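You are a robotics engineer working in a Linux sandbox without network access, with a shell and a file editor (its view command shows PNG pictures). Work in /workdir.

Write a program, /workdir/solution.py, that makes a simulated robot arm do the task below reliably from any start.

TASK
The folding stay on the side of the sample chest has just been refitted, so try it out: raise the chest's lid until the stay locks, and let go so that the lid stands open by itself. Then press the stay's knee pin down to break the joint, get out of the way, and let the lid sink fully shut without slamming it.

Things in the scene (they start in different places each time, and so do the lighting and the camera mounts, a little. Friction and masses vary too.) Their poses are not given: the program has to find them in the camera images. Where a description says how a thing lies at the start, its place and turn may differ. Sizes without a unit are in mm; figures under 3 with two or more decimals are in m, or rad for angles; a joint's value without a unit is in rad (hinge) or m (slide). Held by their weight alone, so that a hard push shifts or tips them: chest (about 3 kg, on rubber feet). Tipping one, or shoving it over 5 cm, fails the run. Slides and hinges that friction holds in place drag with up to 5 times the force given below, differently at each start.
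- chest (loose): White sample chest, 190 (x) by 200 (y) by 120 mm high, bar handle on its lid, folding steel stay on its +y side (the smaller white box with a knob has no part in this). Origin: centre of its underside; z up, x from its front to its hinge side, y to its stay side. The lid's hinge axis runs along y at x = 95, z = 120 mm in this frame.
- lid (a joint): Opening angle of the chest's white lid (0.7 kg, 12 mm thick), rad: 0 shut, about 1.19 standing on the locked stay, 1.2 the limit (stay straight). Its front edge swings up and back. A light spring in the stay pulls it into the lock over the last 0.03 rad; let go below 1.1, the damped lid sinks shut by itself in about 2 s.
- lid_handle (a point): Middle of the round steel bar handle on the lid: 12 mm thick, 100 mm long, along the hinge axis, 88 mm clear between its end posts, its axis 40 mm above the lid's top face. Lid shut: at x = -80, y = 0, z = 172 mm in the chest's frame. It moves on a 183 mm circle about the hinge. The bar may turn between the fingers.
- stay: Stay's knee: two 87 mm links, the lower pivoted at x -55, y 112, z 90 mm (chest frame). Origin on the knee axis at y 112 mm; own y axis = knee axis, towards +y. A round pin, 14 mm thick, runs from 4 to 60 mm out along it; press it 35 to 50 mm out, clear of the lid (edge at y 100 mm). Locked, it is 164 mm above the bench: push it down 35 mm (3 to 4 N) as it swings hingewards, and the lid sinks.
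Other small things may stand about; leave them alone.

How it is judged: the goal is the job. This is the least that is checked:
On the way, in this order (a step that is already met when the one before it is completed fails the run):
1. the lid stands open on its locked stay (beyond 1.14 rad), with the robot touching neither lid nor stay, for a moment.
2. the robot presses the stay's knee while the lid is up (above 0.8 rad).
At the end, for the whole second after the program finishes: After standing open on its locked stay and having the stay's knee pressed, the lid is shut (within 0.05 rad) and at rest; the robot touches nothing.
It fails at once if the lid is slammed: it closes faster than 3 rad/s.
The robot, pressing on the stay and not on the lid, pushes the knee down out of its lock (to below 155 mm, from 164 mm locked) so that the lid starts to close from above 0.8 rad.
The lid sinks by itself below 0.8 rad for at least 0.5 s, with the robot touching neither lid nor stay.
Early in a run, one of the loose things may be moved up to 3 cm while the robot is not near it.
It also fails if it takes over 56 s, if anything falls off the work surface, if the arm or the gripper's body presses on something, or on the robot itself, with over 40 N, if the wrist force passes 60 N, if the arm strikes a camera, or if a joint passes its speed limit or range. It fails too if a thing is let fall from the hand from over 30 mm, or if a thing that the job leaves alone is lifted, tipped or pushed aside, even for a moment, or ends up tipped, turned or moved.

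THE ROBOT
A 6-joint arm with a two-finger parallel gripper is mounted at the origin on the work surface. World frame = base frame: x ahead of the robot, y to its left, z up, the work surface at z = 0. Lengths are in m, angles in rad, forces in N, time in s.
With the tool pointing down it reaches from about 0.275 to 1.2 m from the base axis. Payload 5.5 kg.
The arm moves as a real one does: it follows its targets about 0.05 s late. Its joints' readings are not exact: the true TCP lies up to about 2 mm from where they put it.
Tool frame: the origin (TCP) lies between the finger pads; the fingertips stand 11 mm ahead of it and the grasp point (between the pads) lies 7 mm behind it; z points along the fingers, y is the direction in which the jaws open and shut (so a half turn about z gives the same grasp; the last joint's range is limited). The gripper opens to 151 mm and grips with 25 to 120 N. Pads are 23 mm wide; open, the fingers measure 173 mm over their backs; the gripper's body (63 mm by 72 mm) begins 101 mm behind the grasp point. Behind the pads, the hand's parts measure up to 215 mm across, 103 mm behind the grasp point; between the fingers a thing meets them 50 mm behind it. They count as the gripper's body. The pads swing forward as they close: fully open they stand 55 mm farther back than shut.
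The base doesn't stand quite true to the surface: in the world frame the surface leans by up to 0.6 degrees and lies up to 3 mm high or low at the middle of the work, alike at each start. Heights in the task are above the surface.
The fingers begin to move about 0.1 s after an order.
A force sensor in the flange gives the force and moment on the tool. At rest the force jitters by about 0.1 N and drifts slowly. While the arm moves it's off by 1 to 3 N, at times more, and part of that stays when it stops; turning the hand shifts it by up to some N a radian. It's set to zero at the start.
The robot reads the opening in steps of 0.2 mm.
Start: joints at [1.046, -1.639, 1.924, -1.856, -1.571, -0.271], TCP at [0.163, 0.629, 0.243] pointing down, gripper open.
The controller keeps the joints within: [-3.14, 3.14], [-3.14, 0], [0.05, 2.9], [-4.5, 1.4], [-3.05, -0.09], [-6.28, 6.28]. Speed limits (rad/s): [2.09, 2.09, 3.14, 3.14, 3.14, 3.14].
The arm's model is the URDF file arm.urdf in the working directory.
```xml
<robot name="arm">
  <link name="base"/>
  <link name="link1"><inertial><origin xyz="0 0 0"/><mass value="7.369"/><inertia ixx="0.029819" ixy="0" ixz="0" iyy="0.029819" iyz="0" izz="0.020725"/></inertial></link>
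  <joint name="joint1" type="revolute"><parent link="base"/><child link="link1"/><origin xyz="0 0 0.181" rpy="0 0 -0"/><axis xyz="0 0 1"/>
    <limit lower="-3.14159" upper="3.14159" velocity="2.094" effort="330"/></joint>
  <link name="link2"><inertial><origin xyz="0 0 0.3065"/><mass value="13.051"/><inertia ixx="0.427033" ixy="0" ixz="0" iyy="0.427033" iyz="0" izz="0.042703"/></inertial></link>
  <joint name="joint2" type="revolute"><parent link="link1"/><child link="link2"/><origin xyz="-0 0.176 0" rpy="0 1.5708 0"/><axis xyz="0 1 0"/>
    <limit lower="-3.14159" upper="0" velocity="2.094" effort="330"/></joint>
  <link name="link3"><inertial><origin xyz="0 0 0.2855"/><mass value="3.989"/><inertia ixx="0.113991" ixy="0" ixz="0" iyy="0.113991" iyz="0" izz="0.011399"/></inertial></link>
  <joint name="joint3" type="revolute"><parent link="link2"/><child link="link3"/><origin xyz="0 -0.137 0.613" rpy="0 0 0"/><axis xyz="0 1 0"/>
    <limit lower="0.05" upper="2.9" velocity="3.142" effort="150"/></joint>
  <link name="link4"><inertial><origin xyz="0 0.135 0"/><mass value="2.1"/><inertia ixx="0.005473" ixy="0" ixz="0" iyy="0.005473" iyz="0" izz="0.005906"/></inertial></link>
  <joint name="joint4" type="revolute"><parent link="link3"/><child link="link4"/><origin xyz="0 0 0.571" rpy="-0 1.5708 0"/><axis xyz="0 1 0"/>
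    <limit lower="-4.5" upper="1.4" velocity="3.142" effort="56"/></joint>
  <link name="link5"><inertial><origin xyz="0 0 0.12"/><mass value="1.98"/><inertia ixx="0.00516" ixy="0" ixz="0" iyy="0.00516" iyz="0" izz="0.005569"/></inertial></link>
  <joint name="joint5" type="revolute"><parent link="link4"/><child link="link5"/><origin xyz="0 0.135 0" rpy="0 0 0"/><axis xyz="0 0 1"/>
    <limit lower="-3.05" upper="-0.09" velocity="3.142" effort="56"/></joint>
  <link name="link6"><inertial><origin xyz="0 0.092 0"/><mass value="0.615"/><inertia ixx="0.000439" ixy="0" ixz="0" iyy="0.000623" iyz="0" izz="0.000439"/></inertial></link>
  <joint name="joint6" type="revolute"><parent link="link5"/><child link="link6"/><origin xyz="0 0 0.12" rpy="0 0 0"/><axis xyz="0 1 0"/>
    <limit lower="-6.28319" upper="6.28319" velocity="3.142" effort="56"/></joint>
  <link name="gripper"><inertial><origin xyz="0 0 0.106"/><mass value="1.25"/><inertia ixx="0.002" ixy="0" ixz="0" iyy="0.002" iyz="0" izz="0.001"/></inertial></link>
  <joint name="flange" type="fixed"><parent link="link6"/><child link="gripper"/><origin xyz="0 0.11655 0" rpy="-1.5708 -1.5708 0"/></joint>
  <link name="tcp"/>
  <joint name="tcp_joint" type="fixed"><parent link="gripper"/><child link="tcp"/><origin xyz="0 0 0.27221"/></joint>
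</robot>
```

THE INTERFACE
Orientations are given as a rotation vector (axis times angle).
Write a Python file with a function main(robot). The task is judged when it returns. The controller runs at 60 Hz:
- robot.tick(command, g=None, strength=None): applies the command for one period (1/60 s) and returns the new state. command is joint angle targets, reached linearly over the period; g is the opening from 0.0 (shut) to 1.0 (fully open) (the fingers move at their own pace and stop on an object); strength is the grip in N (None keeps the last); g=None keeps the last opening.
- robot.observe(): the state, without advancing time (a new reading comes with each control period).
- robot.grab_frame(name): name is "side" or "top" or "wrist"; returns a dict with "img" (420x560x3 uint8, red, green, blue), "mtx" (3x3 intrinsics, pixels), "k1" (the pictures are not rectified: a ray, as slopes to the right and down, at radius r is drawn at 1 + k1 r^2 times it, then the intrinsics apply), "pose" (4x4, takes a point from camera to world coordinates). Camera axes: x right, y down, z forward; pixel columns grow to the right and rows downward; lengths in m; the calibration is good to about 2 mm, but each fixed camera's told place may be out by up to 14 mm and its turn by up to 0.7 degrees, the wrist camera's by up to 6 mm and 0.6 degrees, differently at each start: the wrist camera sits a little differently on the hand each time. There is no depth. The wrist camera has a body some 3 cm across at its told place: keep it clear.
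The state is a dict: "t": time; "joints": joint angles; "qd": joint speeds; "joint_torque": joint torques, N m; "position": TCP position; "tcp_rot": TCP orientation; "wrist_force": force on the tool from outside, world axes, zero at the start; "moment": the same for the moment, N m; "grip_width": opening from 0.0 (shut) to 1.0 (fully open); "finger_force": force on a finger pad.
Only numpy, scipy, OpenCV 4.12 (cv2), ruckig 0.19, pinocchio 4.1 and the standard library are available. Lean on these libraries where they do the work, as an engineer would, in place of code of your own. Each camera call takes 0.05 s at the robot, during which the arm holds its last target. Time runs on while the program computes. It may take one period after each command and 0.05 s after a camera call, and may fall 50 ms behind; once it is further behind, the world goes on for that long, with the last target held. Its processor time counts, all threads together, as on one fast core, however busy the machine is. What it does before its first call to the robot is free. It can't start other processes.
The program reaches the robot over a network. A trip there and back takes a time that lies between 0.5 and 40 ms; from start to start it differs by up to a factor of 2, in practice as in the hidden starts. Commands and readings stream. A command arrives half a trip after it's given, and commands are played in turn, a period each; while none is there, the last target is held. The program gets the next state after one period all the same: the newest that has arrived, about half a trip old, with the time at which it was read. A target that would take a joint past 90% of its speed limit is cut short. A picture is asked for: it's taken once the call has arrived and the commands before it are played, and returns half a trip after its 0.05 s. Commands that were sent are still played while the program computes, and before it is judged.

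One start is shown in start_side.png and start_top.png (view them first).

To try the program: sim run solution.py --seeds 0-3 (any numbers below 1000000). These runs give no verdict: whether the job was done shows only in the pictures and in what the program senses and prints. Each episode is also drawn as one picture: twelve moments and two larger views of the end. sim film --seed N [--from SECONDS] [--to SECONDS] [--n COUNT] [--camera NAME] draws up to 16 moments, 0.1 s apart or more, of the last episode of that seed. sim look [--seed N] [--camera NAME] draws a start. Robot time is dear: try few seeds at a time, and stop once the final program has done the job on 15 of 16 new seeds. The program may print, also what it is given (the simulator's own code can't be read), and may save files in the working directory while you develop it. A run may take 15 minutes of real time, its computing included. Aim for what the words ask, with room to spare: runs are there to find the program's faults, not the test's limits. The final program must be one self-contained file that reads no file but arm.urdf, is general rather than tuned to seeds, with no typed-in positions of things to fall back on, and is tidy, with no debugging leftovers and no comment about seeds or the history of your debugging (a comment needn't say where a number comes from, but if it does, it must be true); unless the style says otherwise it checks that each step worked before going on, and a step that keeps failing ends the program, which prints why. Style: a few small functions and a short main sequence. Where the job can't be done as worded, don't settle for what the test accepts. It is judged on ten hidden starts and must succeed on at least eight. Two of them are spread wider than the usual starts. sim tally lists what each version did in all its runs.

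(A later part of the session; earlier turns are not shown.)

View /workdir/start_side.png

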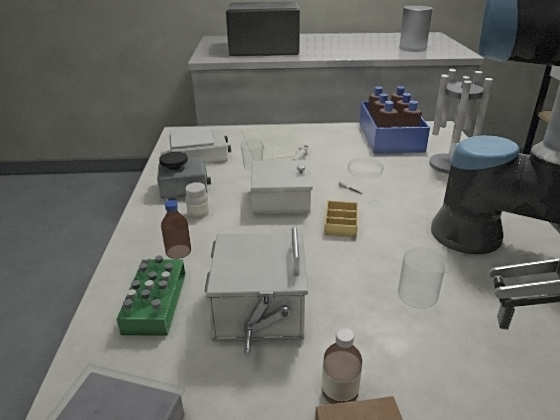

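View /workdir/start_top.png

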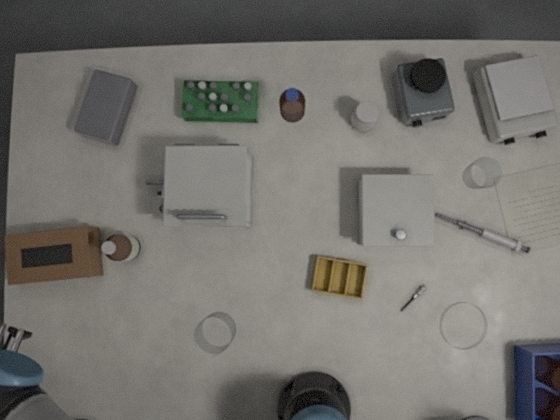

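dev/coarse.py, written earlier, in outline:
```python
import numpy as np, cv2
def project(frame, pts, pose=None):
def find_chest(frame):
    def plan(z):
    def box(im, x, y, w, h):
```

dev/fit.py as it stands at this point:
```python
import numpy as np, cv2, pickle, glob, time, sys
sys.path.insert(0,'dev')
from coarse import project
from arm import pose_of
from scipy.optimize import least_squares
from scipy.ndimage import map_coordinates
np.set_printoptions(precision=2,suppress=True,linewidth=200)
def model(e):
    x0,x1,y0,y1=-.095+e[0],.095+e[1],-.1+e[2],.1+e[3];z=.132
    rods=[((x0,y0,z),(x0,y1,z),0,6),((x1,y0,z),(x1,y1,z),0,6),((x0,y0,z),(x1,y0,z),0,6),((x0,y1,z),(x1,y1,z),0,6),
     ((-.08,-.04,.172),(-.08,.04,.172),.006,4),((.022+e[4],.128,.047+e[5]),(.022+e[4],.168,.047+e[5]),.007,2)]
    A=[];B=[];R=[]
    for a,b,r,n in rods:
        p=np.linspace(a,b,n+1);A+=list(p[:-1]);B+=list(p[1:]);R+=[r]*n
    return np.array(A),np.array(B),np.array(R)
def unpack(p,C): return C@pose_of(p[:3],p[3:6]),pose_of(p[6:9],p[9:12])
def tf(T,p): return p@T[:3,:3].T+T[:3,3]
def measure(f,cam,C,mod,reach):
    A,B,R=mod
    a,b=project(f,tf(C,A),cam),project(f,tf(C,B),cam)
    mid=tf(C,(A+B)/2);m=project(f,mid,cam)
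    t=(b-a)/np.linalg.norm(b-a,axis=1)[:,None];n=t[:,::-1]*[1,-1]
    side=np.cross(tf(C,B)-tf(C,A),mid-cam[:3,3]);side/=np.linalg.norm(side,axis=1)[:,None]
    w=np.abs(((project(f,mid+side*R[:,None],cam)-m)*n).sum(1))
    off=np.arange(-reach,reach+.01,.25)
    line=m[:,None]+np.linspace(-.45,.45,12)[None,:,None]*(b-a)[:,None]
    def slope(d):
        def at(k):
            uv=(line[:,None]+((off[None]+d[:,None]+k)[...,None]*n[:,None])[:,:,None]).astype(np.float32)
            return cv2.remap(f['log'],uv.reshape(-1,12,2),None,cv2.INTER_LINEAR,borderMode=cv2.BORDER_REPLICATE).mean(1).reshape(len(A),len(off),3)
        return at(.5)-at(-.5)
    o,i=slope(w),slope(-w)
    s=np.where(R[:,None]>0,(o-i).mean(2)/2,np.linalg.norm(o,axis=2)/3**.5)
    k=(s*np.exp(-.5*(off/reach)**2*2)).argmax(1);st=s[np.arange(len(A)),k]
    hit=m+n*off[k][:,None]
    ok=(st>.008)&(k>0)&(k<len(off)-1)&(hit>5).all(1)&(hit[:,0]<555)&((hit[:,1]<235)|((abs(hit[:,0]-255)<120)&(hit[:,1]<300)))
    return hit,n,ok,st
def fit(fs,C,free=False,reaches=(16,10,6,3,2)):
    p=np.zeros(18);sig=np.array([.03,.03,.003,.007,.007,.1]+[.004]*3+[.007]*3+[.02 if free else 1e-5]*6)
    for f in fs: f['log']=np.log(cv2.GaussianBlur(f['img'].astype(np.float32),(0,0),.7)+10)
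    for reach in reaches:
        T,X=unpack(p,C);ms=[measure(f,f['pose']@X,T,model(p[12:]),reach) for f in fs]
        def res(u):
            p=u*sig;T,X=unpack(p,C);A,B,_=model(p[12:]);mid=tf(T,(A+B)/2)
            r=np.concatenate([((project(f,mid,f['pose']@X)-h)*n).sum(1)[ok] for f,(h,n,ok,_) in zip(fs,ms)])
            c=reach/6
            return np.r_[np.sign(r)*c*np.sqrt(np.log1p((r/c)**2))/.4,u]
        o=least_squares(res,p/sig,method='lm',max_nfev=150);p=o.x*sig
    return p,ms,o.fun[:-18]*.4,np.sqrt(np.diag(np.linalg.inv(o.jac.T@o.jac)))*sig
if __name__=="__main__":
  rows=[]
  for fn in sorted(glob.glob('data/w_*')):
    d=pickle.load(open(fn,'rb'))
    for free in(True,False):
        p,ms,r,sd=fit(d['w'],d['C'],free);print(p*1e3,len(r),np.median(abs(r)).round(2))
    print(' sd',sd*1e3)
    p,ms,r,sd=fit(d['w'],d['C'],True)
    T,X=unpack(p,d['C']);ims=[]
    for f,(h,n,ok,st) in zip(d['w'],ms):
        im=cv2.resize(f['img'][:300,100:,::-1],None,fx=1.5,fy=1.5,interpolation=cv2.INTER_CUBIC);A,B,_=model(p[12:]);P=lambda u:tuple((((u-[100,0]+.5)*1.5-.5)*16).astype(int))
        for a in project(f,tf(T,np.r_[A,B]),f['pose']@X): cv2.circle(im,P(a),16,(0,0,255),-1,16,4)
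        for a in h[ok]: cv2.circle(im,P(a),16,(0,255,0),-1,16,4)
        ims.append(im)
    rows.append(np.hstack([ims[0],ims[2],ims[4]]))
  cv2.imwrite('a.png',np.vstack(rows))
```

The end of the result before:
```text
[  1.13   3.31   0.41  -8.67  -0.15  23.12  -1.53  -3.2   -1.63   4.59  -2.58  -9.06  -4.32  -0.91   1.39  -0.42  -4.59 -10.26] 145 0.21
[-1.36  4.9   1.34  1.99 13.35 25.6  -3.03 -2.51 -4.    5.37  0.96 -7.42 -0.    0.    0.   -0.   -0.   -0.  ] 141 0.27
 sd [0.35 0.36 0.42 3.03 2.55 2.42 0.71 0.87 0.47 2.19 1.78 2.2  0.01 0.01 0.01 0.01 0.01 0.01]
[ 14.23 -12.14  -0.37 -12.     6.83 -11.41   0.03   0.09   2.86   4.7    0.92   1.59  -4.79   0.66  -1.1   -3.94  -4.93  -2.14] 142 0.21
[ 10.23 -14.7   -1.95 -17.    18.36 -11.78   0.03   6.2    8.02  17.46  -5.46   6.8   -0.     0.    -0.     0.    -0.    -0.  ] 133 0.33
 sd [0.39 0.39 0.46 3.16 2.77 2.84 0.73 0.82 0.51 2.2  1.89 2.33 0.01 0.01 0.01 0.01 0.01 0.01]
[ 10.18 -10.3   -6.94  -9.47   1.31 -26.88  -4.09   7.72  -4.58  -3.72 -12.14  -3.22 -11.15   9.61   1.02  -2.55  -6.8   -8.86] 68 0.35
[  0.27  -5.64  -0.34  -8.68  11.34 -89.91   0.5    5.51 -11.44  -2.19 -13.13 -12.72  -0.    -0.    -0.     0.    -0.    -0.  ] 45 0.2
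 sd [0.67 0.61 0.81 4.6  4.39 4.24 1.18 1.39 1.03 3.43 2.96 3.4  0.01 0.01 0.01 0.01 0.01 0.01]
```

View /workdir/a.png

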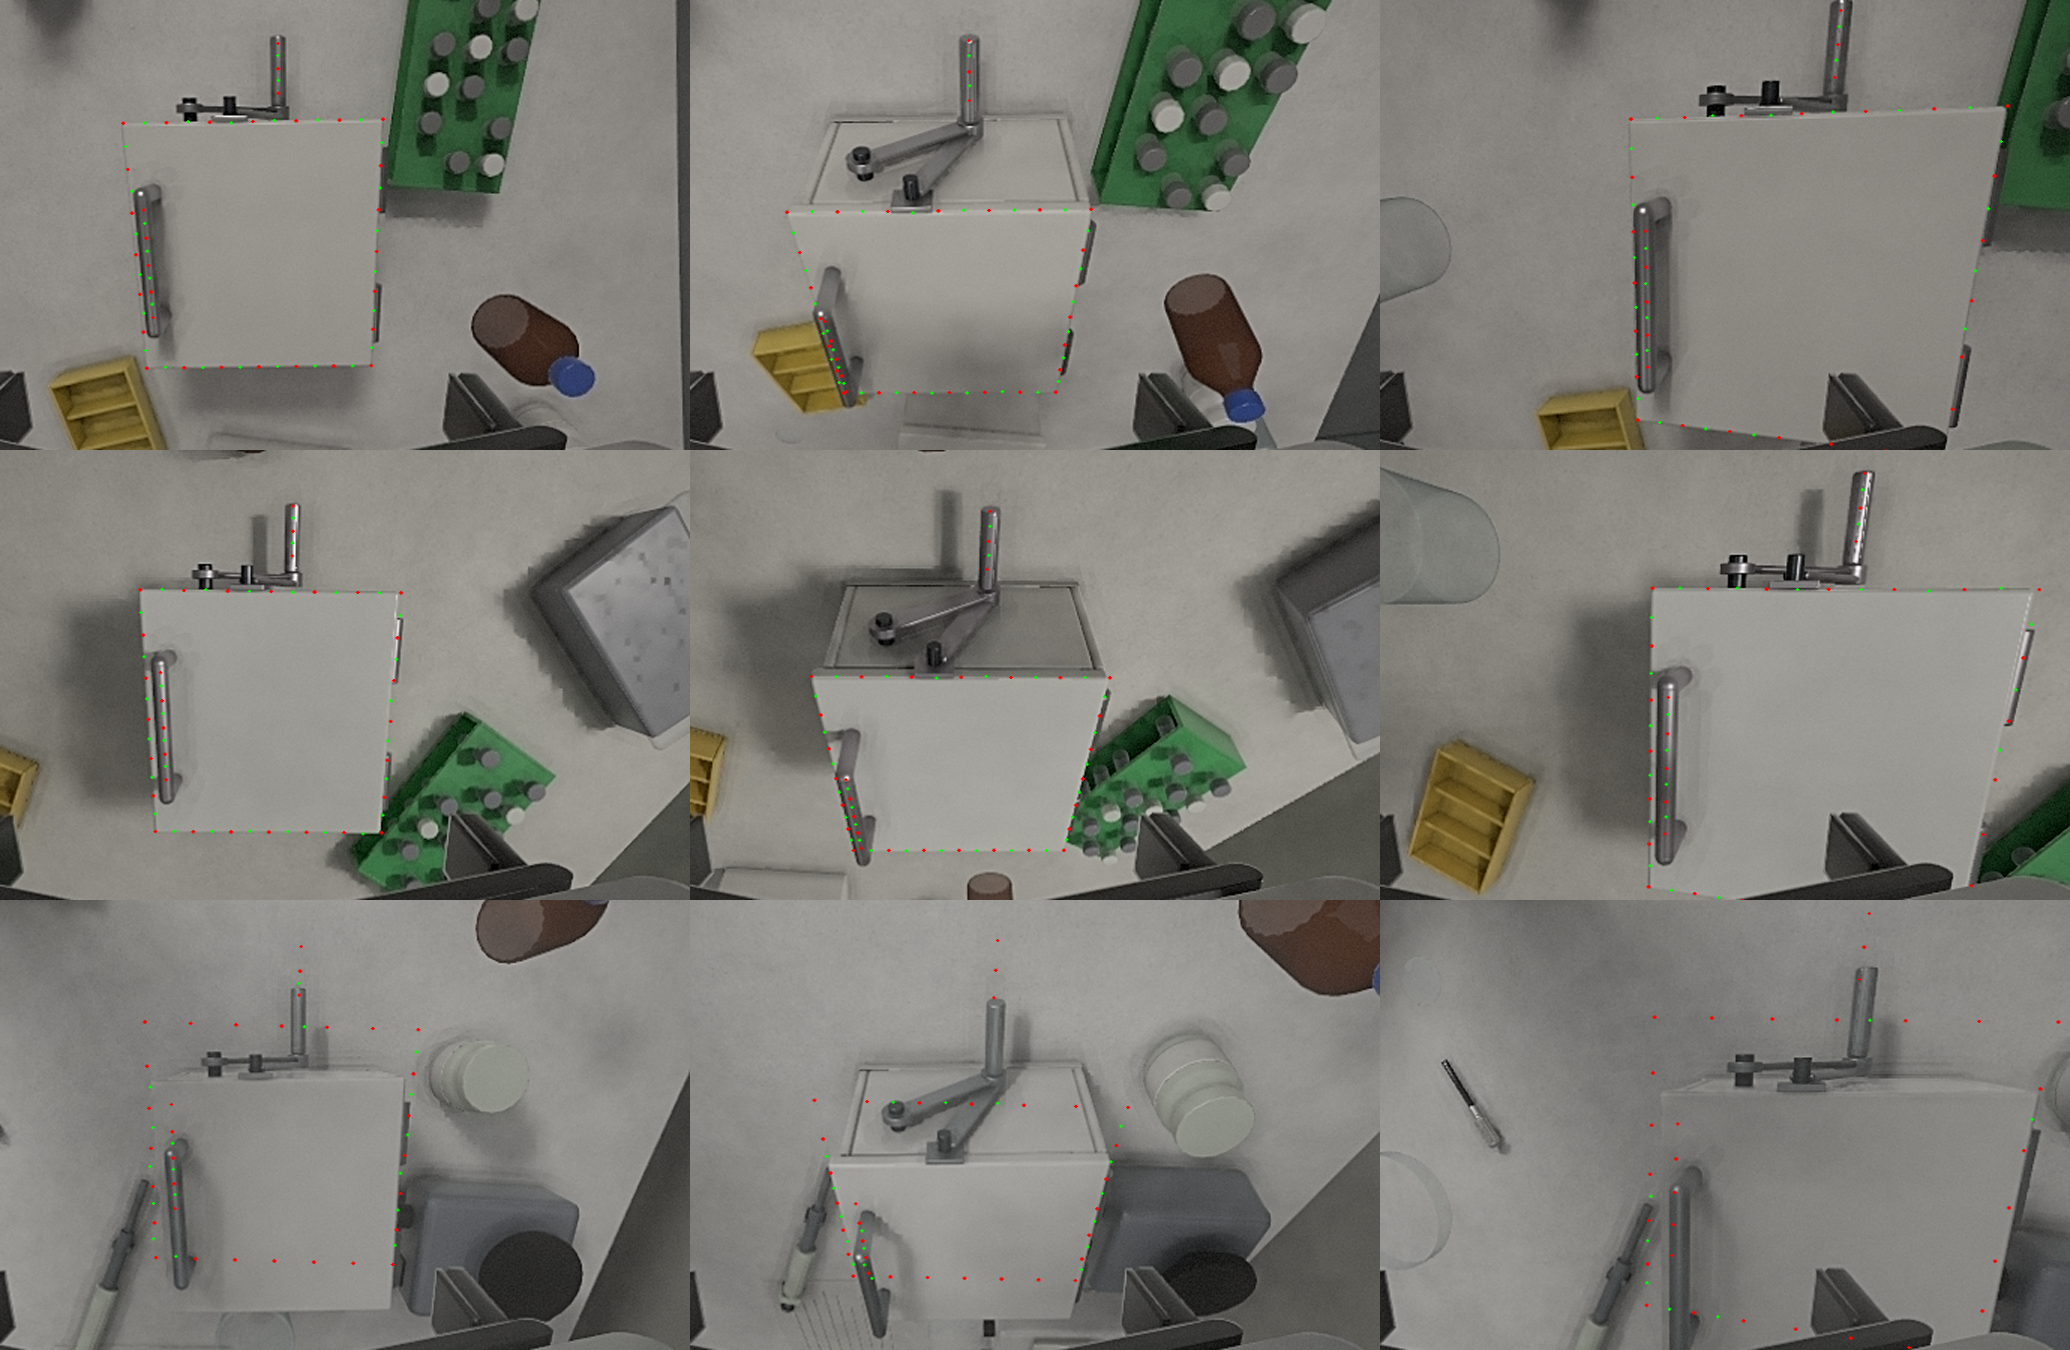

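```bash
cd /workdir; cat > dev/c2.py <<'E'
import numpy as np, cv2,sys
sys.path.insert(0,'dev')
from coarse import project
def search(frame, centre, span, cell, yaws):
    n = round((span + 0.36) / cell)
    half = (n - 1) / 2
    grid = np.dstack(np.meshgrid(*[(np.arange(n) - half) * cell] * 2)) + centre
    grey = frame['log'].mean(2)
    plans = [cv2.remap(grey, project(frame, np.dstack([grid, np.full((n, n), z)])).astype(np.float32), None, cv2.INTER_LINEAR, borderMode=cv2.BORDER_REPLICATE) for z in (0.132, 0.172, 0.04)]
    m = round(0.18 / cell)
    def box(im, x, y, w, h):
        im = cv2.blur(im, (round(w / cell) | 1, round(h / cell) | 1))
        i, j = m + round(y / cell), m + round(x / cell)
        return im[i:i + n - 2 * m, j:j + n - 2 * m]
    def slopes(im): return [cv2.Sobel(im, -1, a, 1 - a, scale=1 / 8) for a in (1, 0)]
    def rod(im, x, y, length):
        dx, dy = slopes(im)
        dx = np.sign(dx) * np.clip(np.abs(dx) - np.abs(dy), 0, 0.04) / 0.04
        return np.clip(np.minimum(-box(dx, x - 0.006, y, 0.003, length), box(dx, x + 0.006, y, 0.003, length)),0,1)
    res = []
    for yaw in yaws:
        M = cv2.getRotationMatrix2D((half, half), np.degrees(yaw), 1)
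        lid, bar, knee = (cv2.warpAffine(p, M, (n, n), borderMode=cv2.BORDER_REPLICATE) for p in plans)
        dx, dy = np.abs(slopes(lid))
        e = np.clip((dx - dy) / 0.015, -1, 1)
        outline = (box(e, -0.098, 0, 0.006, 0.19) + box(e, 0.095, 0, 0.006, 0.19) - box(e, 0, -0.1, 0.18, 0.006) - box(e, 0, 0.1, 0.18, 0.006)) / 4
        plain = 1 - box(np.minimum((dx + dy) / 0.03, 1), 0.02, 0, 0.12, 0.17)
        k = np.ones((3,3),np.uint8)
        h=cv2.dilate(rod(bar, -0.08, 0, 0.09),k); p=cv2.dilate(rod(knee, 0.017, 0.152, 0.035),k)
        score = np.maximum(outline, 0) * plain**2 * (0.2 + h) * (0.4 + p)
        _, top, _, at = cv2.minMaxLoc(score)
        xy = (cv2.invertAffineTransform(M) @ [at[0] + m, at[1] + m, 1] - half) * cell + centre
        res.append((top, *xy, yaw, *[a[at[::-1]] for a in (outline,plain,h,p)]))
    return np.array(sorted(res, reverse=True))
def prep(f): f['log']=np.log(cv2.GaussianBlur(f['img'].astype(np.float32),(0,0),.7)+10);return f
if __name__=="__main__":
    import pickle,glob,time
    np.set_printoptions(precision=3,suppress=True,linewidth=200)
    for f in sorted(glob.glob('data/[gw]_*')):
        d=pickle.load(open(f,'rb'));t=time.process_time();r=search(prep(d['top']),np.array([.53,.05]),.95,.003,np.radians(np.arange(-180,180,4)));t=time.process_time()-t
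        b=r[0];o=[a for a in r if np.hypot(*(a[1:3]-b[1:3]))>.04 or abs(a[3]-b[3])>.3][0]
        print(b,o,round(t,2))
        for w in d.get('w',[]): print('   ',search(prep(w),b[1:3],.12,.002,b[3]+np.radians(np.arange(-16,17,1)))[0])
E
python3 dev/c2.py
```

```text
[ 0.757  0.567 -0.24   0.209  0.693  0.85   1.     0.86 ] [ 0.123  0.607 -0.228 -2.932  0.586  0.85   0.506  0.011] 1.72
[ 0.773  0.567  0.153 -0.209  0.744  0.894  1.     0.683] [ 0.137  0.496 -0.145 -0.419  0.554  0.755  0.797  0.034] 1.39
[1.033 0.517 0.297 0.559 0.819 0.893 0.93  1.   ] [ 0.196  0.501 -0.014  1.955  0.223  0.822  0.804  0.895] 1.41
[ 0.407  0.545  0.302 -0.07   0.664  0.85   0.954  0.335] [ 0.254  0.512 -0.184  3.002  0.469  0.703  0.612  0.949] 1.37
[ 0.165  0.505  0.129 -0.559  0.489  0.774  0.548  0.353] [ 0.134  0.54  -0.157 -1.815  0.506  0.718  0.99   0.03 ] 1.34
[ 0.24   0.542 -0.189 -0.419  0.582  0.799  0.653  0.36 ] [ 0.091  0.535  0.203 -1.885  0.489  0.701  0.744  0.   ] 1.29
[ 0.285  0.566  0.177 -0.07   0.62   0.861  0.673  0.311] [ 0.134  0.471 -0.067  1.745  0.173  0.834  0.593  1.   ] 1.33
[ 0.89   0.538 -0.13  -0.279  0.768  0.882  0.903  0.951] [ 0.08   0.646  0.21  -2.932  0.258  0.806  1.     0.   ] 1.34
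[ 0.345  0.575 -0.154  0.     0.723  0.868  0.456  0.567] [ 0.183  0.584 -0.154 -3.142  0.713  0.752  0.805  0.052] 1.37
[ 0.263  0.478  0.175 -0.14   0.74   0.777  0.67   0.277] [ 0.236  0.503 -0.039  1.536  0.413  0.637  0.803  1.   ] 1.36
[0.511 0.441 0.295 0.209 0.816 0.899 0.956 0.27 ] [ 0.16   0.45   0.297 -2.932  0.743  0.789  0.662  0.   ] 1.4
[ 0.255  0.603 -0.125  0.14   0.66   0.862  0.296  0.651] [ 0.232  0.592 -0.091 -1.396  0.484  0.643  0.76   0.806] 1.49
[ 0.249  0.585 -0.153  0.349  0.653  0.86   0.475  0.364] [ 0.168  0.698  0.383 -1.885  0.292  0.819  0.589  0.689] 1.56
[ 0.773  0.567  0.153 -0.209  0.744  0.894  1.     0.683] [ 0.137  0.496 -0.145 -0.419  0.554  0.755  0.797  0.034] 1.62
    [ 0.374  0.574  0.15  -0.209  0.613  0.914  0.502  0.641]
    [ 0.366  0.574  0.16  -0.227  0.684  0.912  0.576  0.428]
    [ 0.254  0.567  0.149 -0.244  0.723  0.774  0.614  0.319]
    [ 0.244  0.559  0.158 -0.244  0.77   0.915  0.304  0.351]
    [ 0.216  0.574  0.152 -0.192  0.471  0.845  0.457  0.576]
[1.033 0.517 0.297 0.559 0.819 0.893 0.93  1.   ] [ 0.196  0.501 -0.014  1.955  0.223  0.822  0.804  0.895] 1.82
    [0.29  0.539 0.297 0.541 0.794 0.911 0.456 0.272]
    [0.362 0.541 0.299 0.576 0.84  0.891 0.348 0.591]
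    [0.534 0.541 0.295 0.576 0.845 0.923 0.777 0.358]
    [0.168 0.538 0.297 0.593 0.761 0.901 0.156 0.366]
    [0.241 0.539 0.298 0.576 0.717 0.771 0.552 0.351]
[ 0.757  0.567 -0.24   0.209  0.693  0.85   1.     0.86 ] [ 0.123  0.607 -0.228 -2.932  0.586  0.85   0.506  0.011] 1.74
    [ 0.278  0.597 -0.274  0.244  0.731  0.887  0.484  0.306]
    [ 0.313  0.604 -0.271  0.227  0.846  0.866  0.473  0.333]
    [ 0.488  0.6   -0.28   0.227  0.699  0.856  0.939  0.437]
    [ 0.301  0.595 -0.265  0.244  0.805  0.884  0.476  0.308]
    [ 0.167  0.597 -0.269  0.209  0.565  0.686  0.646  0.342]
```

```bash
cd /workdir; python3 - <<'E'
s=open('dev/fit.py').read()
s=s.replace("((x0,y0,z),(x0,y1,z),0,6),((x1,y0,z),(x1,y1,z),0,6),((x0,y0,z),(x1,y0,z),0,6),((x0,y1,z),(x1,y1,z),0,6),",
"((x0,y0,z),(x0,-.06,z),0,2),((x0,.07,z),(x0,y1,z),0,2),((x1,-.025,z),(x1,.025,z),0,2),((x1,.085,z),(x1,y1,z),0,1),((x1,-.085,z),(x1,y0,z),0,1),((-.07,y0,z),(x1,y0,z),0,6),((x0,y1,z),(-.065,y1,z),0,1),((.03,y1,z),(x1,y1,z),0,3),")
s=s.replace(".022+e[4]",".017+e[4]").replace(".047+e[5]",".040+e[5]").replace("reaches=(16,10,6,3,2)","reaches=(10,6,3,2)")
s=s.replace("    for free in","    from c2 import search,prep\n    _,x,y,a,*_=search(prep(d['w'][0]),d['C'][:2,3],.14,.002,np.arctan2(d['C'][1,0],d['C'][0,0])+np.radians(np.arange(-16,17,1)))[0];d['C']=pose_of((x,y,0),(0,0,a))\n    for free in")
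open('dev/fit.py','w').write(s)
E
python3 dev/fit.py
```

View /workdir/a.png

```text
[ -3.87   0.56   2.1   -8.08   0.69 -11.16   1.42   1.19  -1.61   4.94   0.32  -9.09  -4.24  -0.99   1.34  -0.91   0.68  -4.05] 101 0.14
[ -4.03   0.52   2.58  -9.4   -0.58 -21.34   0.04   0.06  -4.54   0.77   3.66  -4.83  -0.     0.     0.    -0.     0.    -0.  ] 94 0.19
 sd [0.32 0.41 0.45 2.81 2.37 2.86 0.77 0.72 0.47 1.82 1.94 2.65 0.01 0.01 0.01 0.01 0.01 0.01]
[  2.19   0.23  -0.34 -14.79   1.76  30.92  -1.16  -0.39   1.36   4.06   3.85  -1.58  -5.02  -0.36   1.63  -1.05   1.     1.88] 114 0.13
[ 2.62  1.12 -0.55 -9.33 -2.77 25.06 -1.74 -0.37 -0.42  4.03  5.37 -2.14 -0.    0.    0.   -0.    0.    0.  ] 99 0.24
 sd [0.35 0.38 0.45 2.8  2.44 2.9  0.71 0.68 0.48 1.73 1.78 2.52 0.01 0.01 0.01 0.01 0.01 0.01]
[  4.74   3.87   2.7  -10.31   1.42 -18.89   2.73  -2.63   0.47   4.3    2.66   1.83  -4.8   -1.6    0.82  -1.61   0.92  -2.84] 109 0.11
[  5.31   2.04  -1.96 -23.67  -4.   -19.32   4.01  -3.     1.21   5.31   0.56  -3.02  -0.    -0.     0.    -0.     0.     0.  ] 96 0.2
 sd [0.34 0.39 0.64 3.22 2.59 3.   0.83 0.67 0.65 1.69 1.97 2.78 0.01 0.01 0.01 0.01 0.01 0.01]
```

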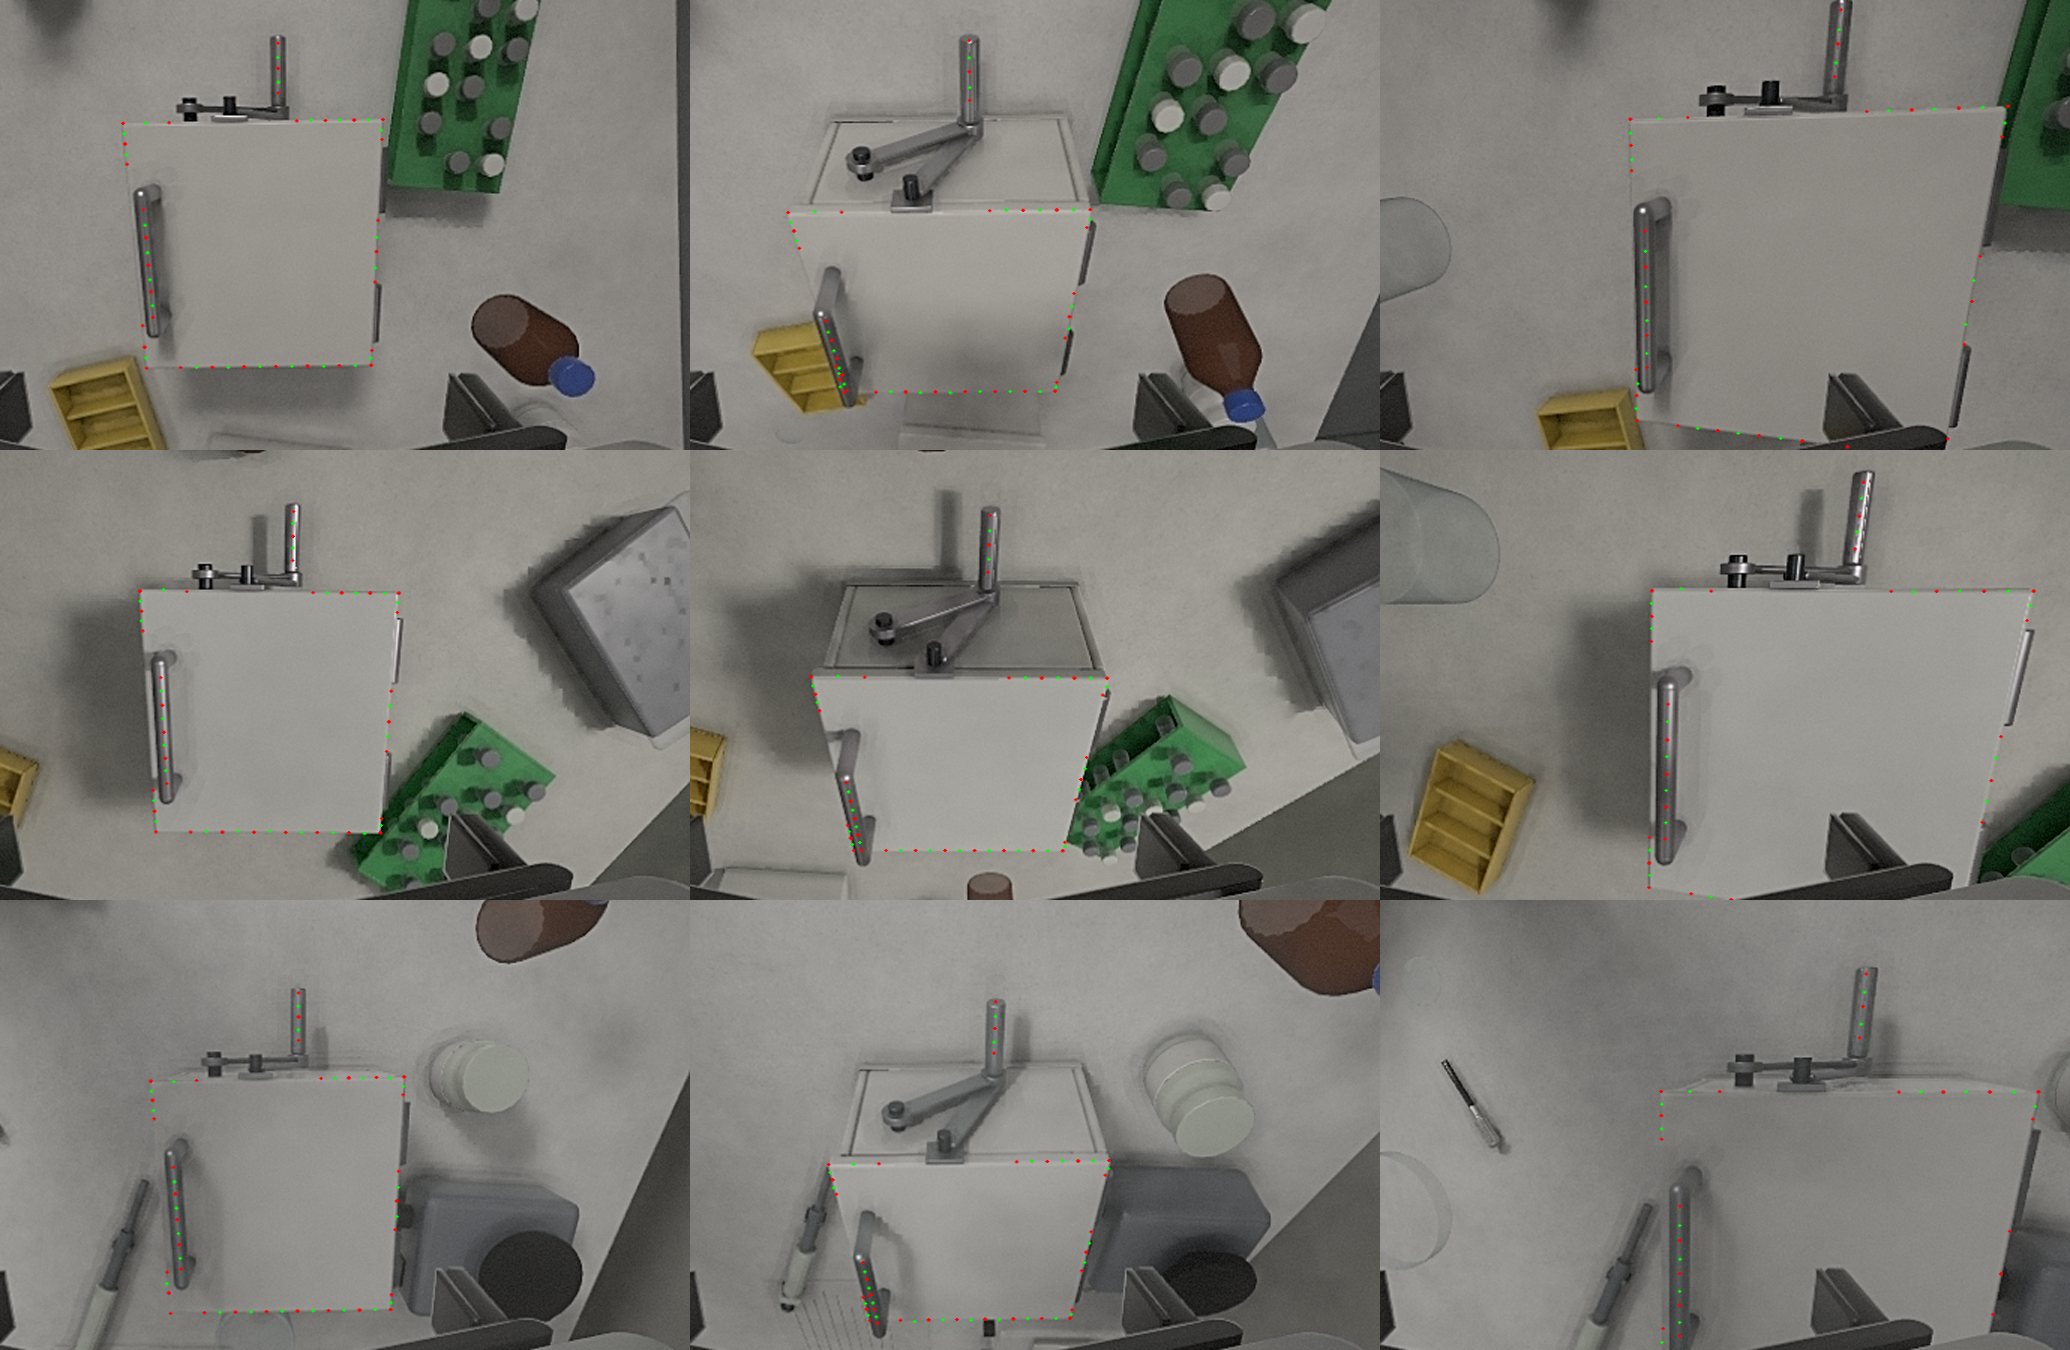

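```bash
cd /workdir; cat > solution.py <<'E'
"""Try out the chest's stay: raise the lid until it locks, press the knee, let the lid sink.

The top camera finds the chest roughly. Several wrist views then give its pose together
with the error in the wrist camera's mount. Points are in the chest's frame, in metres,
unless they are said to be in the world's.
"""
import cv2
import numpy as np
import pinocchio as pin
from ruckig import InputParameter, Ruckig, Trajectory
from scipy.optimize import least_squares
from scipy.spatial.transform import Rotation

DT = 1 / 60
TIME_LIMIT = 56
FULL_OPENING = 0.151
GRIP_FORCE = 25
FINGERTIP = 0.011                      # ahead of the TCP

HINGE = np.array([0.095, 0, 0.120])
HANDLE = np.array([-0.080, 0, 0.172])  # lid shut
BAR_RADIUS, PIN_RADIUS = 0.006, 0.007
LID_FRONT, LID_BACK, LID_SIDE, LID_TOP = -0.0995, 0.094, 0.099, 0.132
LID_LOCKED = 1.19
STAY_PIVOT, STAY_LINK = np.array([-0.055, 0, 0.090]), 0.087
KNEE_LOCKED, KNEE_PRESSED, KNEE_FOLDED = 0.164, 0.129, 0.040    # heights

GRASP_TILT = (0, 0.28, 0)              # keeps the fingers off the raised lid
GRASP_DEPTH = 0.009                    # of the bar behind the TCP
PRESS_TILT = (-0.17, 0, 0)             # leans the hand away from the lid
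PRESS_Y = 0.150


class StepFailed(Exception):
    """A step did not work; the message says why."""


# ---------------------------------------------------------------- geometry

def pose_of(xyz, rotvec=(0, 0, 0)):
    pose = np.eye(4)
    pose[:3, :3] = Rotation.from_rotvec(rotvec).as_matrix()
    pose[:3, 3] = xyz
    return pose


def apply(pose, points):
    return points @ pose[:3, :3].T + pose[:3, 3]


def hand_at(chest, xyz, tilt=(0, 0, 0), turn=0, ahead=0):
    """World pose of the tool: pointing down, jaws across the bar, camera on the stay's side."""
    down = pose_of((0, 0, 0), np.pi * np.sqrt([0.5, 0.5, 0]))
    return chest @ pose_of(xyz, tilt) @ pose_of((0, 0, 0), (0, 0, turn)) @ down @ pose_of((0, 0, ahead))


def handle_at(angle):
    return apply(pose_of(HINGE, (0, angle, 0)), HANDLE - HINGE)


def knee_at(height, y):
    rise = height - STAY_PIVOT[2]
    return STAY_PIVOT + [np.sqrt(STAY_LINK ** 2 - rise ** 2), y, rise]


def pieces(*lines):
    """Cut (start, end, radius, count) lines into rows of start, end, radius. Radius 0 is an edge."""
    rows = []
    for start, end, radius, count in lines:
        cuts = np.linspace(start, end, count + 1)
        rows += [[*a, *b, radius] for a, b in zip(cuts, cuts[1:])]
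    return np.array(rows)


def steel_parts(lid_angle, knee_height):
    bar, half = handle_at(lid_angle), np.array([0, 0.04, 0])
    return pieces((bar - half, bar + half, BAR_RADIUS, 4),
                  (knee_at(knee_height, 0.126), knee_at(knee_height, 0.168), PIN_RADIUS, 4))


def lid_outline():
    """The stretches of the shut lid's top edges that are away from handle, hinges and stay."""
    f, b, s = LID_FRONT, LID_BACK, LID_SIDE
    stretches = [((f, -s), (f, -0.06), 2), ((f, 0.07), (f, s), 2),
                 ((b, -s), (b, -0.085), 1), ((b, -0.025), (b, 0.025), 2), ((b, 0.085), (b, s), 1),
                 ((-0.07, -s), (b, -s), 6), ((f, s), (-0.065, s), 1), ((0.03, s), (b, s), 3)]
    return pieces(*[((*p, LID_TOP), (*q, LID_TOP), 0, n) for p, q, n in stretches])


SHUT_MODEL = np.vstack([steel_parts(0, KNEE_FOLDED), lid_outline()])
LOCKED_MODEL = steel_parts(LID_LOCKED, KNEE_LOCKED)


# ---------------------------------------------------------------- vision

def grab(robot, camera):
    frame = dict(robot.grab_frame(camera))
    frame["log"] = np.log(cv2.GaussianBlur(frame["img"].astype(np.float32), (0, 0), 0.7) + 10)
    return frame


def project(frame, camera, points):
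    """Pixels of world points, for a camera at the given pose."""
    local = (points - camera[:3, 3]) @ camera[:3, :3]
    slopes = local[..., :2] / local[..., 2:]
    slopes = slopes * (1 + frame["k1"] * (slopes ** 2).sum(-1, keepdims=True))
    return slopes * frame["mtx"].diagonal()[:2] + frame["mtx"][:2, 2]


def sample(image, pixels):
    return cv2.remap(image, pixels.astype(np.float32), None, cv2.INTER_LINEAR, borderMode=cv2.BORDER_REPLICATE)


def chest_likeness(lid, bar, knee, cell, margin):
    """Score each cell of three plan views (at lid, bar and pin height) as the shut chest's centre."""
    inner = len(lid) - 2 * margin

    def mean(image, x, y, width, length):
        image = cv2.blur(image, (round(width / cell) | 1, round(length / cell) | 1))
        return image[margin + round(y / cell):, margin + round(x / cell):][:inner, :inner]

    def slopes(image):
        return [cv2.Sobel(image, -1, k, 1 - k, scale=1 / 8) for k in (1, 0)]

    def dark_rod(image, x, y, length):
        dx, dy = slopes(image)
        rim = np.sign(dx) * np.clip((np.abs(dx) - np.abs(dy)) / 0.04, 0, 1)
        both = np.minimum(-mean(rim, x - BAR_RADIUS, y, cell, length), mean(rim, x + BAR_RADIUS, y, cell, length))
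        return cv2.dilate(np.maximum(both, 0), None)

    dx, dy = np.abs(slopes(lid))
    edge = np.clip((dx - dy) / 0.015, -1, 1)
    outline = (sum(mean(edge, x, 0, 0.006, 0.19) for x in (LID_FRONT, LID_BACK))
               - sum(mean(edge, 0, y, 0.18, 0.006) for y in (-LID_SIDE, LID_SIDE))) / 4
    plain = 1 - mean(np.minimum((dx + dy) / 0.03, 1), 0.02, 0, 0.12, 0.17)
    return (np.maximum(outline, 0) * plain ** 2 * (0.2 + dark_rod(bar, *HANDLE[:2], 0.09))
            * (0.4 + dark_rod(knee, *knee_at(KNEE_FOLDED, 0.152)[:2], 0.035)))


def search(frame, centre, span, cell, yaws):
    """The best (x, y, yaw) of the shut chest for each yaw, within a square of the bench; best first."""
    margin = round(0.18 / cell)
    size = round(span / cell) + 2 * margin
    mid = (size - 1) / 2
    grid = np.dstack(np.meshgrid(*[(np.arange(size) - mid) * cell] * 2)) + centre
    grey = frame["log"].mean(2)
    plans = [sample(grey, project(frame, frame["pose"], np.dstack([grid, np.full((size, size), z)])))
             for z in (LID_TOP, HANDLE[2], KNEE_FOLDED)]
    found = []
    for yaw in yaws:
        turn = cv2.getRotationMatrix2D((mid, mid), np.degrees(yaw), 1)
        turned = [cv2.warpAffine(p, turn, (size, size), borderMode=cv2.BORDER_REPLICATE) for p in plans]
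        _, score, _, (col, row) = cv2.minMaxLoc(chest_likeness(*turned, cell, margin))
        xy = (cv2.invertAffineTransform(turn) @ [col + margin, row + margin, 1] - mid) * cell + centre
        found.append((score, *xy, yaw))
    return np.array(sorted(found, reverse=True))[:, 1:]


def clear_of_hand(pixels):
    """Whether wrist-camera pixels lie in the picture and aren't hidden by the open hand."""
    col, row = pixels.T
    return (col > 5) & (col < 555) & (row > 5) & (row < np.where((col > 140) & (col < 370), 300, 235))


def find_pieces(frame, camera, chest, model, reach):
    """Look up to `reach` pixels across each piece: its pixel, its normal, and whether it was found."""
    start, end, radius = apply(chest, model[:, :3]), apply(chest, model[:, 3:6]), model[:, 6:]
    centre = (start + end) / 2
    sideways = np.cross(end - start, centre - camera[:3, 3])
    rim = centre + radius * sideways / np.linalg.norm(sideways, axis=1, keepdims=True)
    a, b, mid, rim = project(frame, camera, np.array([start, end, centre, rim]))
    normal = (b - a)[:, ::-1] * [1, -1] / np.linalg.norm(b - a, axis=1, keepdims=True)
    half_width = np.abs(((rim - mid) * normal).sum(1, keepdims=True))
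    offsets = np.arange(-reach, reach + 0.1, 0.25)
    line = mid[:, None] + np.linspace(-0.45, 0.45, 12)[:, None] * (b - a)[:, None]

    def shade(shift):
        pixels = line[:, None] + ((offsets + shift)[..., None] * normal[:, None])[:, :, None]
        return sample(frame["log"], pixels.reshape(-1, 12, 2)).mean(1).reshape(len(model), -1, 3)

    far, near = (shade(w + 0.5) - shade(w - 0.5) for w in (half_width, -half_width))
    strength = np.where(radius > 0, (far - near).mean(2) / 2, np.sqrt((far ** 2).mean(2)))
    best = (strength * np.exp(-(offsets / reach) ** 2)).argmax(1)
    pixel = mid + normal * offsets[best, None]
    distinct = strength[np.arange(len(model)), best] > np.where(radius[:, 0] > 0, 0.025, 0.008)
    return pixel, normal, distinct & (np.abs(offsets[best]) < reach) & clear_of_hand(pixel)


def fit(frames, model, chest, mount, spread):
    """Refine the chest's pose and the camera mount's error on wrist views.

    `spread` is how far each of the twelve may be out. Also returns which pieces match, per view.
    """
    centres = (model[:, :3] + model[:, 3:6]) / 2

    def poses(steps):
        p = steps * spread
        return chest @ pose_of(p[:3], p[3:6]), mount @ pose_of(p[6:9], p[9:])

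    def misses(steps):
        at, error = poses(steps)
        return np.array([((project(f, f["pose"] @ error, apply(at, centres)) - pixel) * normal).sum(1)
                         for f, (pixel, normal, _) in zip(frames, seen)])

    def residuals(steps):
        miss, scale = misses(steps)[found], reach / 6
        return np.r_[np.sign(miss) * scale * np.sqrt(np.log1p((miss / scale) ** 2)) / 0.4, steps]

    steps = np.zeros(12)
    for reach in (12, 8, 5, 3, 2):
        at, error = poses(steps)
        seen = [find_pieces(f, f["pose"] @ error, at, model, reach) for f in frames]
        found = np.array([s[2] for s in seen])
        steps = least_squares(residuals, steps, ftol=1e-3, max_nfev=15).x
    return *poses(steps), found & (np.abs(misses(steps)) < 1.2)


def shows(matches):
    """Whether a view bears out the model: the bar, the pin and a good part of the whole."""
    return matches[:4].sum() >= 2 and matches[4:8].any() and matches.mean() >= 0.5


# ---------------------------------------------------------------- motion

def profile(start, goal, speed, accel):
    """A jerk-limited move, as one point per control period."""
    n = len(start)
    ask, path = InputParameter(n), Trajectory(n)
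    ask.current_position, ask.target_position = list(start), list(goal)
    ask.max_velocity, ask.max_acceleration, ask.max_jerk = [speed] * n, [accel] * n, [8 * accel] * n
    Ruckig(n).calculate(ask, path)
    times = np.minimum(np.arange(1, path.duration / DT + 2) * DT, path.duration)
    return np.array([path.at_time(t)[0] for t in times])


class Arm:
    def __init__(self, robot):
        self.model = pin.buildModelFromUrdf("arm.urdf")
        self.data = self.model.createData()
        self.tcp = self.model.getFrameId("tcp")
        self.robot = robot
        self.state = robot.observe()
        self.joints = np.array(self.state["joints"])
        self.opening = FULL_OPENING
        self.force_zero = np.zeros(3)

    def pose(self, joints=None):
        pin.framesForwardKinematics(self.model, self.data, self.joints if joints is None else joints)
        return self.data.oMf[self.tcp].homogeneous.copy()

    def solve(self, pose):
        joints = self.joints.copy()
        for _ in range(100):
            error = pin.log6(pin.SE3(np.linalg.inv(self.pose(joints)) @ pose)).vector
            if np.abs(error).max() < 1e-6:
                if np.all((joints > self.model.lowerPositionLimit) & (joints < self.model.upperPositionLimit)):
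                    return joints
                break
            step = np.linalg.solve(pin.computeFrameJacobian(self.model, self.data, joints, self.tcp), error)
            joints += step / max(1, np.abs(step).max() / 0.2)
        raise StepFailed(f"the arm can't reach {pose[:3, 3].round(3)}")

    def send(self, joints):
        self.joints = joints
        self.state = self.robot.tick(joints, self.opening / FULL_OPENING, GRIP_FORCE)

    def track(self, pose):
        self.send(self.solve(pose))

    def wait(self, seconds):
        for _ in range(round(seconds / DT)):
            self.send(self.joints)

    def swing(self, pose):
        """Move through free space, in joint coordinates."""
        for joints in profile(self.joints, self.solve(pose), 1.4, 3.5):
            self.send(joints)

    def slide(self, pose, speed=0.25, max_force=np.inf):
        """Move in a straight line with the hand's turn unchanged; back off if it meets something."""
        start = self.pose()
        way = pose[:3, 3] - start[:3, 3]
        length = max(np.linalg.norm(way), 1e-6)
        for along in profile([0], [length], speed, 0.8):
            self.track(pose_of(way * along / length) @ start)
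            if np.linalg.norm(self.force()) > max_force:
                self.slide(start)
                raise StepFailed("the hand met something on its way")

    def tare(self):
        self.wait(0.15)
        readings = []
        for _ in range(6):
            self.wait(DT)
            readings.append(self.state["wrist_force"])
        self.force_zero = np.mean(readings, axis=0)

    def force(self):
        return self.state["wrist_force"] - self.force_zero

    def width(self):
        return self.state["grip_width"] * FULL_OPENING

    def set_opening(self, opening):
        self.opening = opening
        for _ in range(round(3 / DT)):
            if abs(self.width() - opening) < 0.002:
                return
            self.wait(DT)
        raise StepFailed("the fingers are blocked")

    def look_from(self, pose):
        self.swing(pose)
        self.set_opening(FULL_OPENING)
        self.wait(0.25)
        return grab(self.robot, "wrist")


# ---------------------------------------------------------------- the job

def rough_places(robot):
    """The three likeliest distinct (x, y, yaw) of the chest in the top view."""
    frame = grab(robot, "top")
    origin, axis = frame["pose"][:3, 3], frame["pose"][:3, 2]
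    centre = (origin - axis * origin[2] / axis[2])[:2]
    places = []
    for place in search(frame, centre, 1.0, 0.003, np.radians(np.arange(-81, 82, 3))):
        distinct = all(np.any(np.abs(place - other) > [0.05, 0.05, 0.3]) for other in places)
        if distinct and 0.3 < np.hypot(*place[:2]) < 0.95:
            places.append(place)
    return places[:3]


def survey(arm, place):
    """The chest's pose and the camera mount's error, from wrist views round a rough place."""
    spread = np.array([0.02, 0.02, 0.003, 0.007, 0.007, 0.1] + [0.004] * 3 + [0.007] * 3)
    x, y, yaw = place
    frames = [arm.look_from(hand_at(pose_of((x, y, 0), (0, 0, yaw)), (-0.02, 0.02, 0.36)))]
    x, y, yaw = search(frames[0], place[:2], 0.15, 0.002, yaw + np.radians(np.arange(-20, 21)))[0]
    chest, mount, matches = fit(frames, SHUT_MODEL, pose_of((x, y, 0), (0, 0, yaw)), np.eye(4), spread)
    if not shows(matches[0]):
        raise StepFailed("the wrist camera sees no shut chest where the top camera put it")
    for view in (hand_at(chest, (0, 0.03, 0.31), turn=np.pi / 2),
                 hand_at(chest, (-0.03, 0.12, 0.26), tilt=(-0.5, 0, 0)),
                 hand_at(chest, (-0.065, 0.02, 0.26), tilt=GRASP_TILT)):
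        frames.append(arm.look_from(view))
    chest, mount, matches = fit(frames, SHUT_MODEL, pose_of((x, y, 0), (0, 0, yaw)), np.eye(4), spread)
    if not all(map(shows, matches)):
        raise StepFailed("the wrist views of the chest disagree")
    return chest, mount


def locate(arm):
    places = rough_places(arm.robot)
    arm.slide(pose_of((0, 0, 0.12)) @ arm.pose())
    for place in places[:1] + places:
        try:
            return survey(arm, place)
        except StepFailed as why:
            print("looking again:", why)
    raise StepFailed("the chest was not found")


def inspect(arm, chest, mount):
    """Look down on the chest: "locked", "shut" or "unclear", and its pose now."""
    frame = arm.look_from(hand_at(chest, (0.02, 0.05, 0.38)))
    spread = np.array([0.005, 0.005, 0.001, 0.001, 0.001, 0.015] + [1e-5] * 6)
    for state, model in (("shut", SHUT_MODEL), ("locked", LOCKED_MODEL)):
        now, _, matches = fit([frame], model, chest, mount, spread)
        if shows(matches[0]):
            return state, now
    return "unclear", chest


def yield_to(force, dead_band):
    """How far to give way in one period to a force."""
    return np.clip(0.0008 * (force - np.clip(force, -dead_band, dead_band)), -0.015, 0.015) * DT


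def raise_lid(arm, chest):
    """Grip the bar, carry it round the hinge to the lock, let go and draw the hand back."""
    give = np.zeros(2)                 # outwards from the hinge, and along it

    def hold(angle, dead_band):
        """Hold the bar at a lid angle, giving way to side loads; returns the force against opening."""
        outwards = (handle_at(angle) - HINGE) / np.linalg.norm(HANDLE - HINGE)
        axes = np.array([outwards, [0, 1, 0]])
        force = arm.force() @ chest[:3, :3]
        give[:] += yield_to(axes @ force, dead_band)
        arm.track(hand_at(chest, handle_at(angle) + give @ axes, GRASP_TILT, ahead=GRASP_DEPTH))
        return force @ np.cross(*axes)

    arm.opening = 0.036
    arm.swing(hand_at(chest, HANDLE, GRASP_TILT, ahead=-0.06))
    arm.set_opening(0.036)
    arm.tare()
    arm.slide(hand_at(chest, HANDLE, GRASP_TILT, ahead=GRASP_DEPTH), 0.08, max_force=10)
    arm.tare()
    try:
        for arm.opening in np.r_[np.linspace(0.022, 0.008, 45), np.zeros(30)]:
            hold(0, 0.7)
        if abs(arm.width() - 2 * BAR_RADIUS) > 0.004:
            raise StepFailed("the fingers missed the bar")
        for (angle,) in profile([0], [1.13], 0.35, 0.8):
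            if hold(angle, 2) > 20 or arm.width() < BAR_RADIUS:
                raise StepFailed("the lid stuck, or the bar slipped out")
        for angle in np.arange(1.13, 1.23, 0.06 * DT):
            if hold(angle, 2) > 7:
                break
    finally:
        arm.set_opening(0.028)
        arm.slide(arm.pose() @ pose_of((0, 0, -0.07)), 0.15)
        arm.opening = FULL_OPENING


def press_knee(arm, chest):
    """Push the pin down along its arc with the shut fingertips, then lift the hand clear."""
    def on_pin(height, above=0):
        return hand_at(chest, knee_at(height, PRESS_Y) + [-0.001, 0, PIN_RADIUS + above], PRESS_TILT, ahead=-FINGERTIP)

    clear = on_pin(KNEE_LOCKED) @ pose_of((0, 0, -0.18))
    arm.opening = 0
    arm.swing(clear)
    arm.set_opening(0)
    arm.tare()
    arm.slide(on_pin(KNEE_LOCKED, 0.015), 0.2, max_force=12)
    arm.tare()
    try:
        arm.slide(on_pin(KNEE_LOCKED), 0.03, max_force=12)
        for (height,) in profile([KNEE_LOCKED], [KNEE_PRESSED], 0.03, 0.3):
            arm.track(on_pin(height))
            if np.linalg.norm(arm.force()) > 20:
                raise StepFailed("the knee doesn't give")
    finally:
        arm.slide(clear)
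        arm.opening = FULL_OPENING


def bring_to(goal, action, arm, chest, mount):
    """Do the action until the chest is seen in the goal state; returns the chest's pose."""
    for _ in range(3):
        try:
            action(arm, chest)
        except StepFailed as why:
            print(f"{action.__name__}: {why}")
        for _ in range(3):
            arm.wait(0.5)
            state, chest = inspect(arm, chest, mount)
            if state != "unclear":
                break
        if state == goal:
            return chest
        print(f"{action.__name__}: the lid is {state}, not {goal}")
        if state == "unclear" or arm.state["t"] > TIME_LIMIT - 10:
            break
    raise StepFailed(f"{action.__name__} did not leave the lid {goal}")


def main(robot):
    arm = Arm(robot)
    try:
        chest, mount = locate(arm)
        chest = bring_to("locked", raise_lid, arm, chest, mount)
        print("the lid stands open on its locked stay")
        bring_to("shut", press_knee, arm, chest, mount)
        print("the knee was pressed and the lid has sunk shut")
    except StepFailed as why:
        print("giving up:", why)
E
cat > dev/wrap.py <<'E'

import pickle,time,sys as _sys
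_main=main;_fit=fit;LOG=[];FITS=[]
def fit(frames,model,chest,mount,spread):
    r=_fit(frames,model,chest,mount,spread)
    FITS.append(([{k:v for k,v in f.items() if k!='log'} for f in frames],model,chest,mount,spread,r))
    print('fit',len(model),r[0][:3,3].round(4),Rotation.from_matrix(r[0][:3,:3]).as_rotvec().round(3),[(int(m[:4].sum()),int(m[4:8].sum()),int(m[8:].sum())) for m in r[2]])
    return r
class Spy:
    def __init__(s,r): s.r=r
    def __getattr__(s,n): return getattr(s.r,n)
    def tick(s,q,g,st):
        o=s.r.tick(q,g,st);f=_sys._getframe(1);arm=f.f_locals['self'];names=[];ang=np.nan;give=[0,0]
        while f:
            names.append(f.f_code.co_name)
            if names[-1]=='hold': ang=f.f_locals['angle'];give=list(f.f_locals['give'])
            f=f.f_back
        LOG.append((o,arm.force_zero,ang,give,names[:7]));return o
def main(robot):
    try:_main(Spy(robot))
    finally:
        n=f'/workdir/data/r_{time.time_ns()}.pkl';print(n);pickle.dump((LOG,FITS),open(n,'wb'))
E
cat > dev/show.py <<'E'
import pickle,sys,numpy as np
np.set_printoptions(precision=1,suppress=True,linewidth=200,floatmode='fixed')
L,F=pickle.load(open(sys.argv[1],'rb'));C=[f for f in F if len(f[0])>1][-1][-1][0];st=int(sys.argv[2])
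for i,(o,z,a,g,n) in enumerate(L):
    if i%st==0 and ('raise_lid' in n or 'press_knee' in n) and 'swing' not in n:
        print(f"{o['t']:.2f}",(o['position']-C[:3,3])@C[:3,:3]*1e3,'F',(o['wrist_force']-z)@C[:3,:3],f"a {a:.3f} w {o['grip_width']*151:.1f} ff {o['finger_force']:.1f}",np.array(g)*1e3,[k for k in n if k in('hold','slide','tare','set_opening','press_knee')])
E
cat solution.py dev/wrap.py > dev/t2.py; sim run dev/t2.py --seeds 2-2
```

```text
seed 2: ran (29.57 s, 0.77 s of it while the program computed)
  peaks (forces smoothed over 0.04 s; joint_speed as a share of its limit): {'wrist_N': 10.68, 'joint_speed': 0.62}
  printed:
    fit 26 [5.693e-01 1.531e-01 5.000e-04] [ 0.    -0.003 -0.249] [(4, 4, 18)]
    fit 26 [5.682e-01 1.575e-01 4.000e-04] [-0.009 -0.004 -0.238] [(4, 4, 17), (4, 4, 17), (4, 4, 18), (4, 4, 12)]
    fit 26 [ 0.5795  0.158  -0.001 ] [-0.009 -0.004 -0.263] [(4, 0, 14)]
    fit 8 [5.691e-01 1.573e-01 5.000e-04] [-0.009 -0.004 -0.234] [(4, 4, 0)]
    the lid stands open on its locked stay
    fit 26 [ 0.5673  0.1563 -0.0009] [-0.009 -0.004 -0.242] [(4, 4, 18)]
    the knee was pressed and the lid has sunk shut
    /workdir/data/r_1799222009734339076.pkl
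seed 2 drawn, picture: /workdir/pics/film_17_2.png
1 run
```

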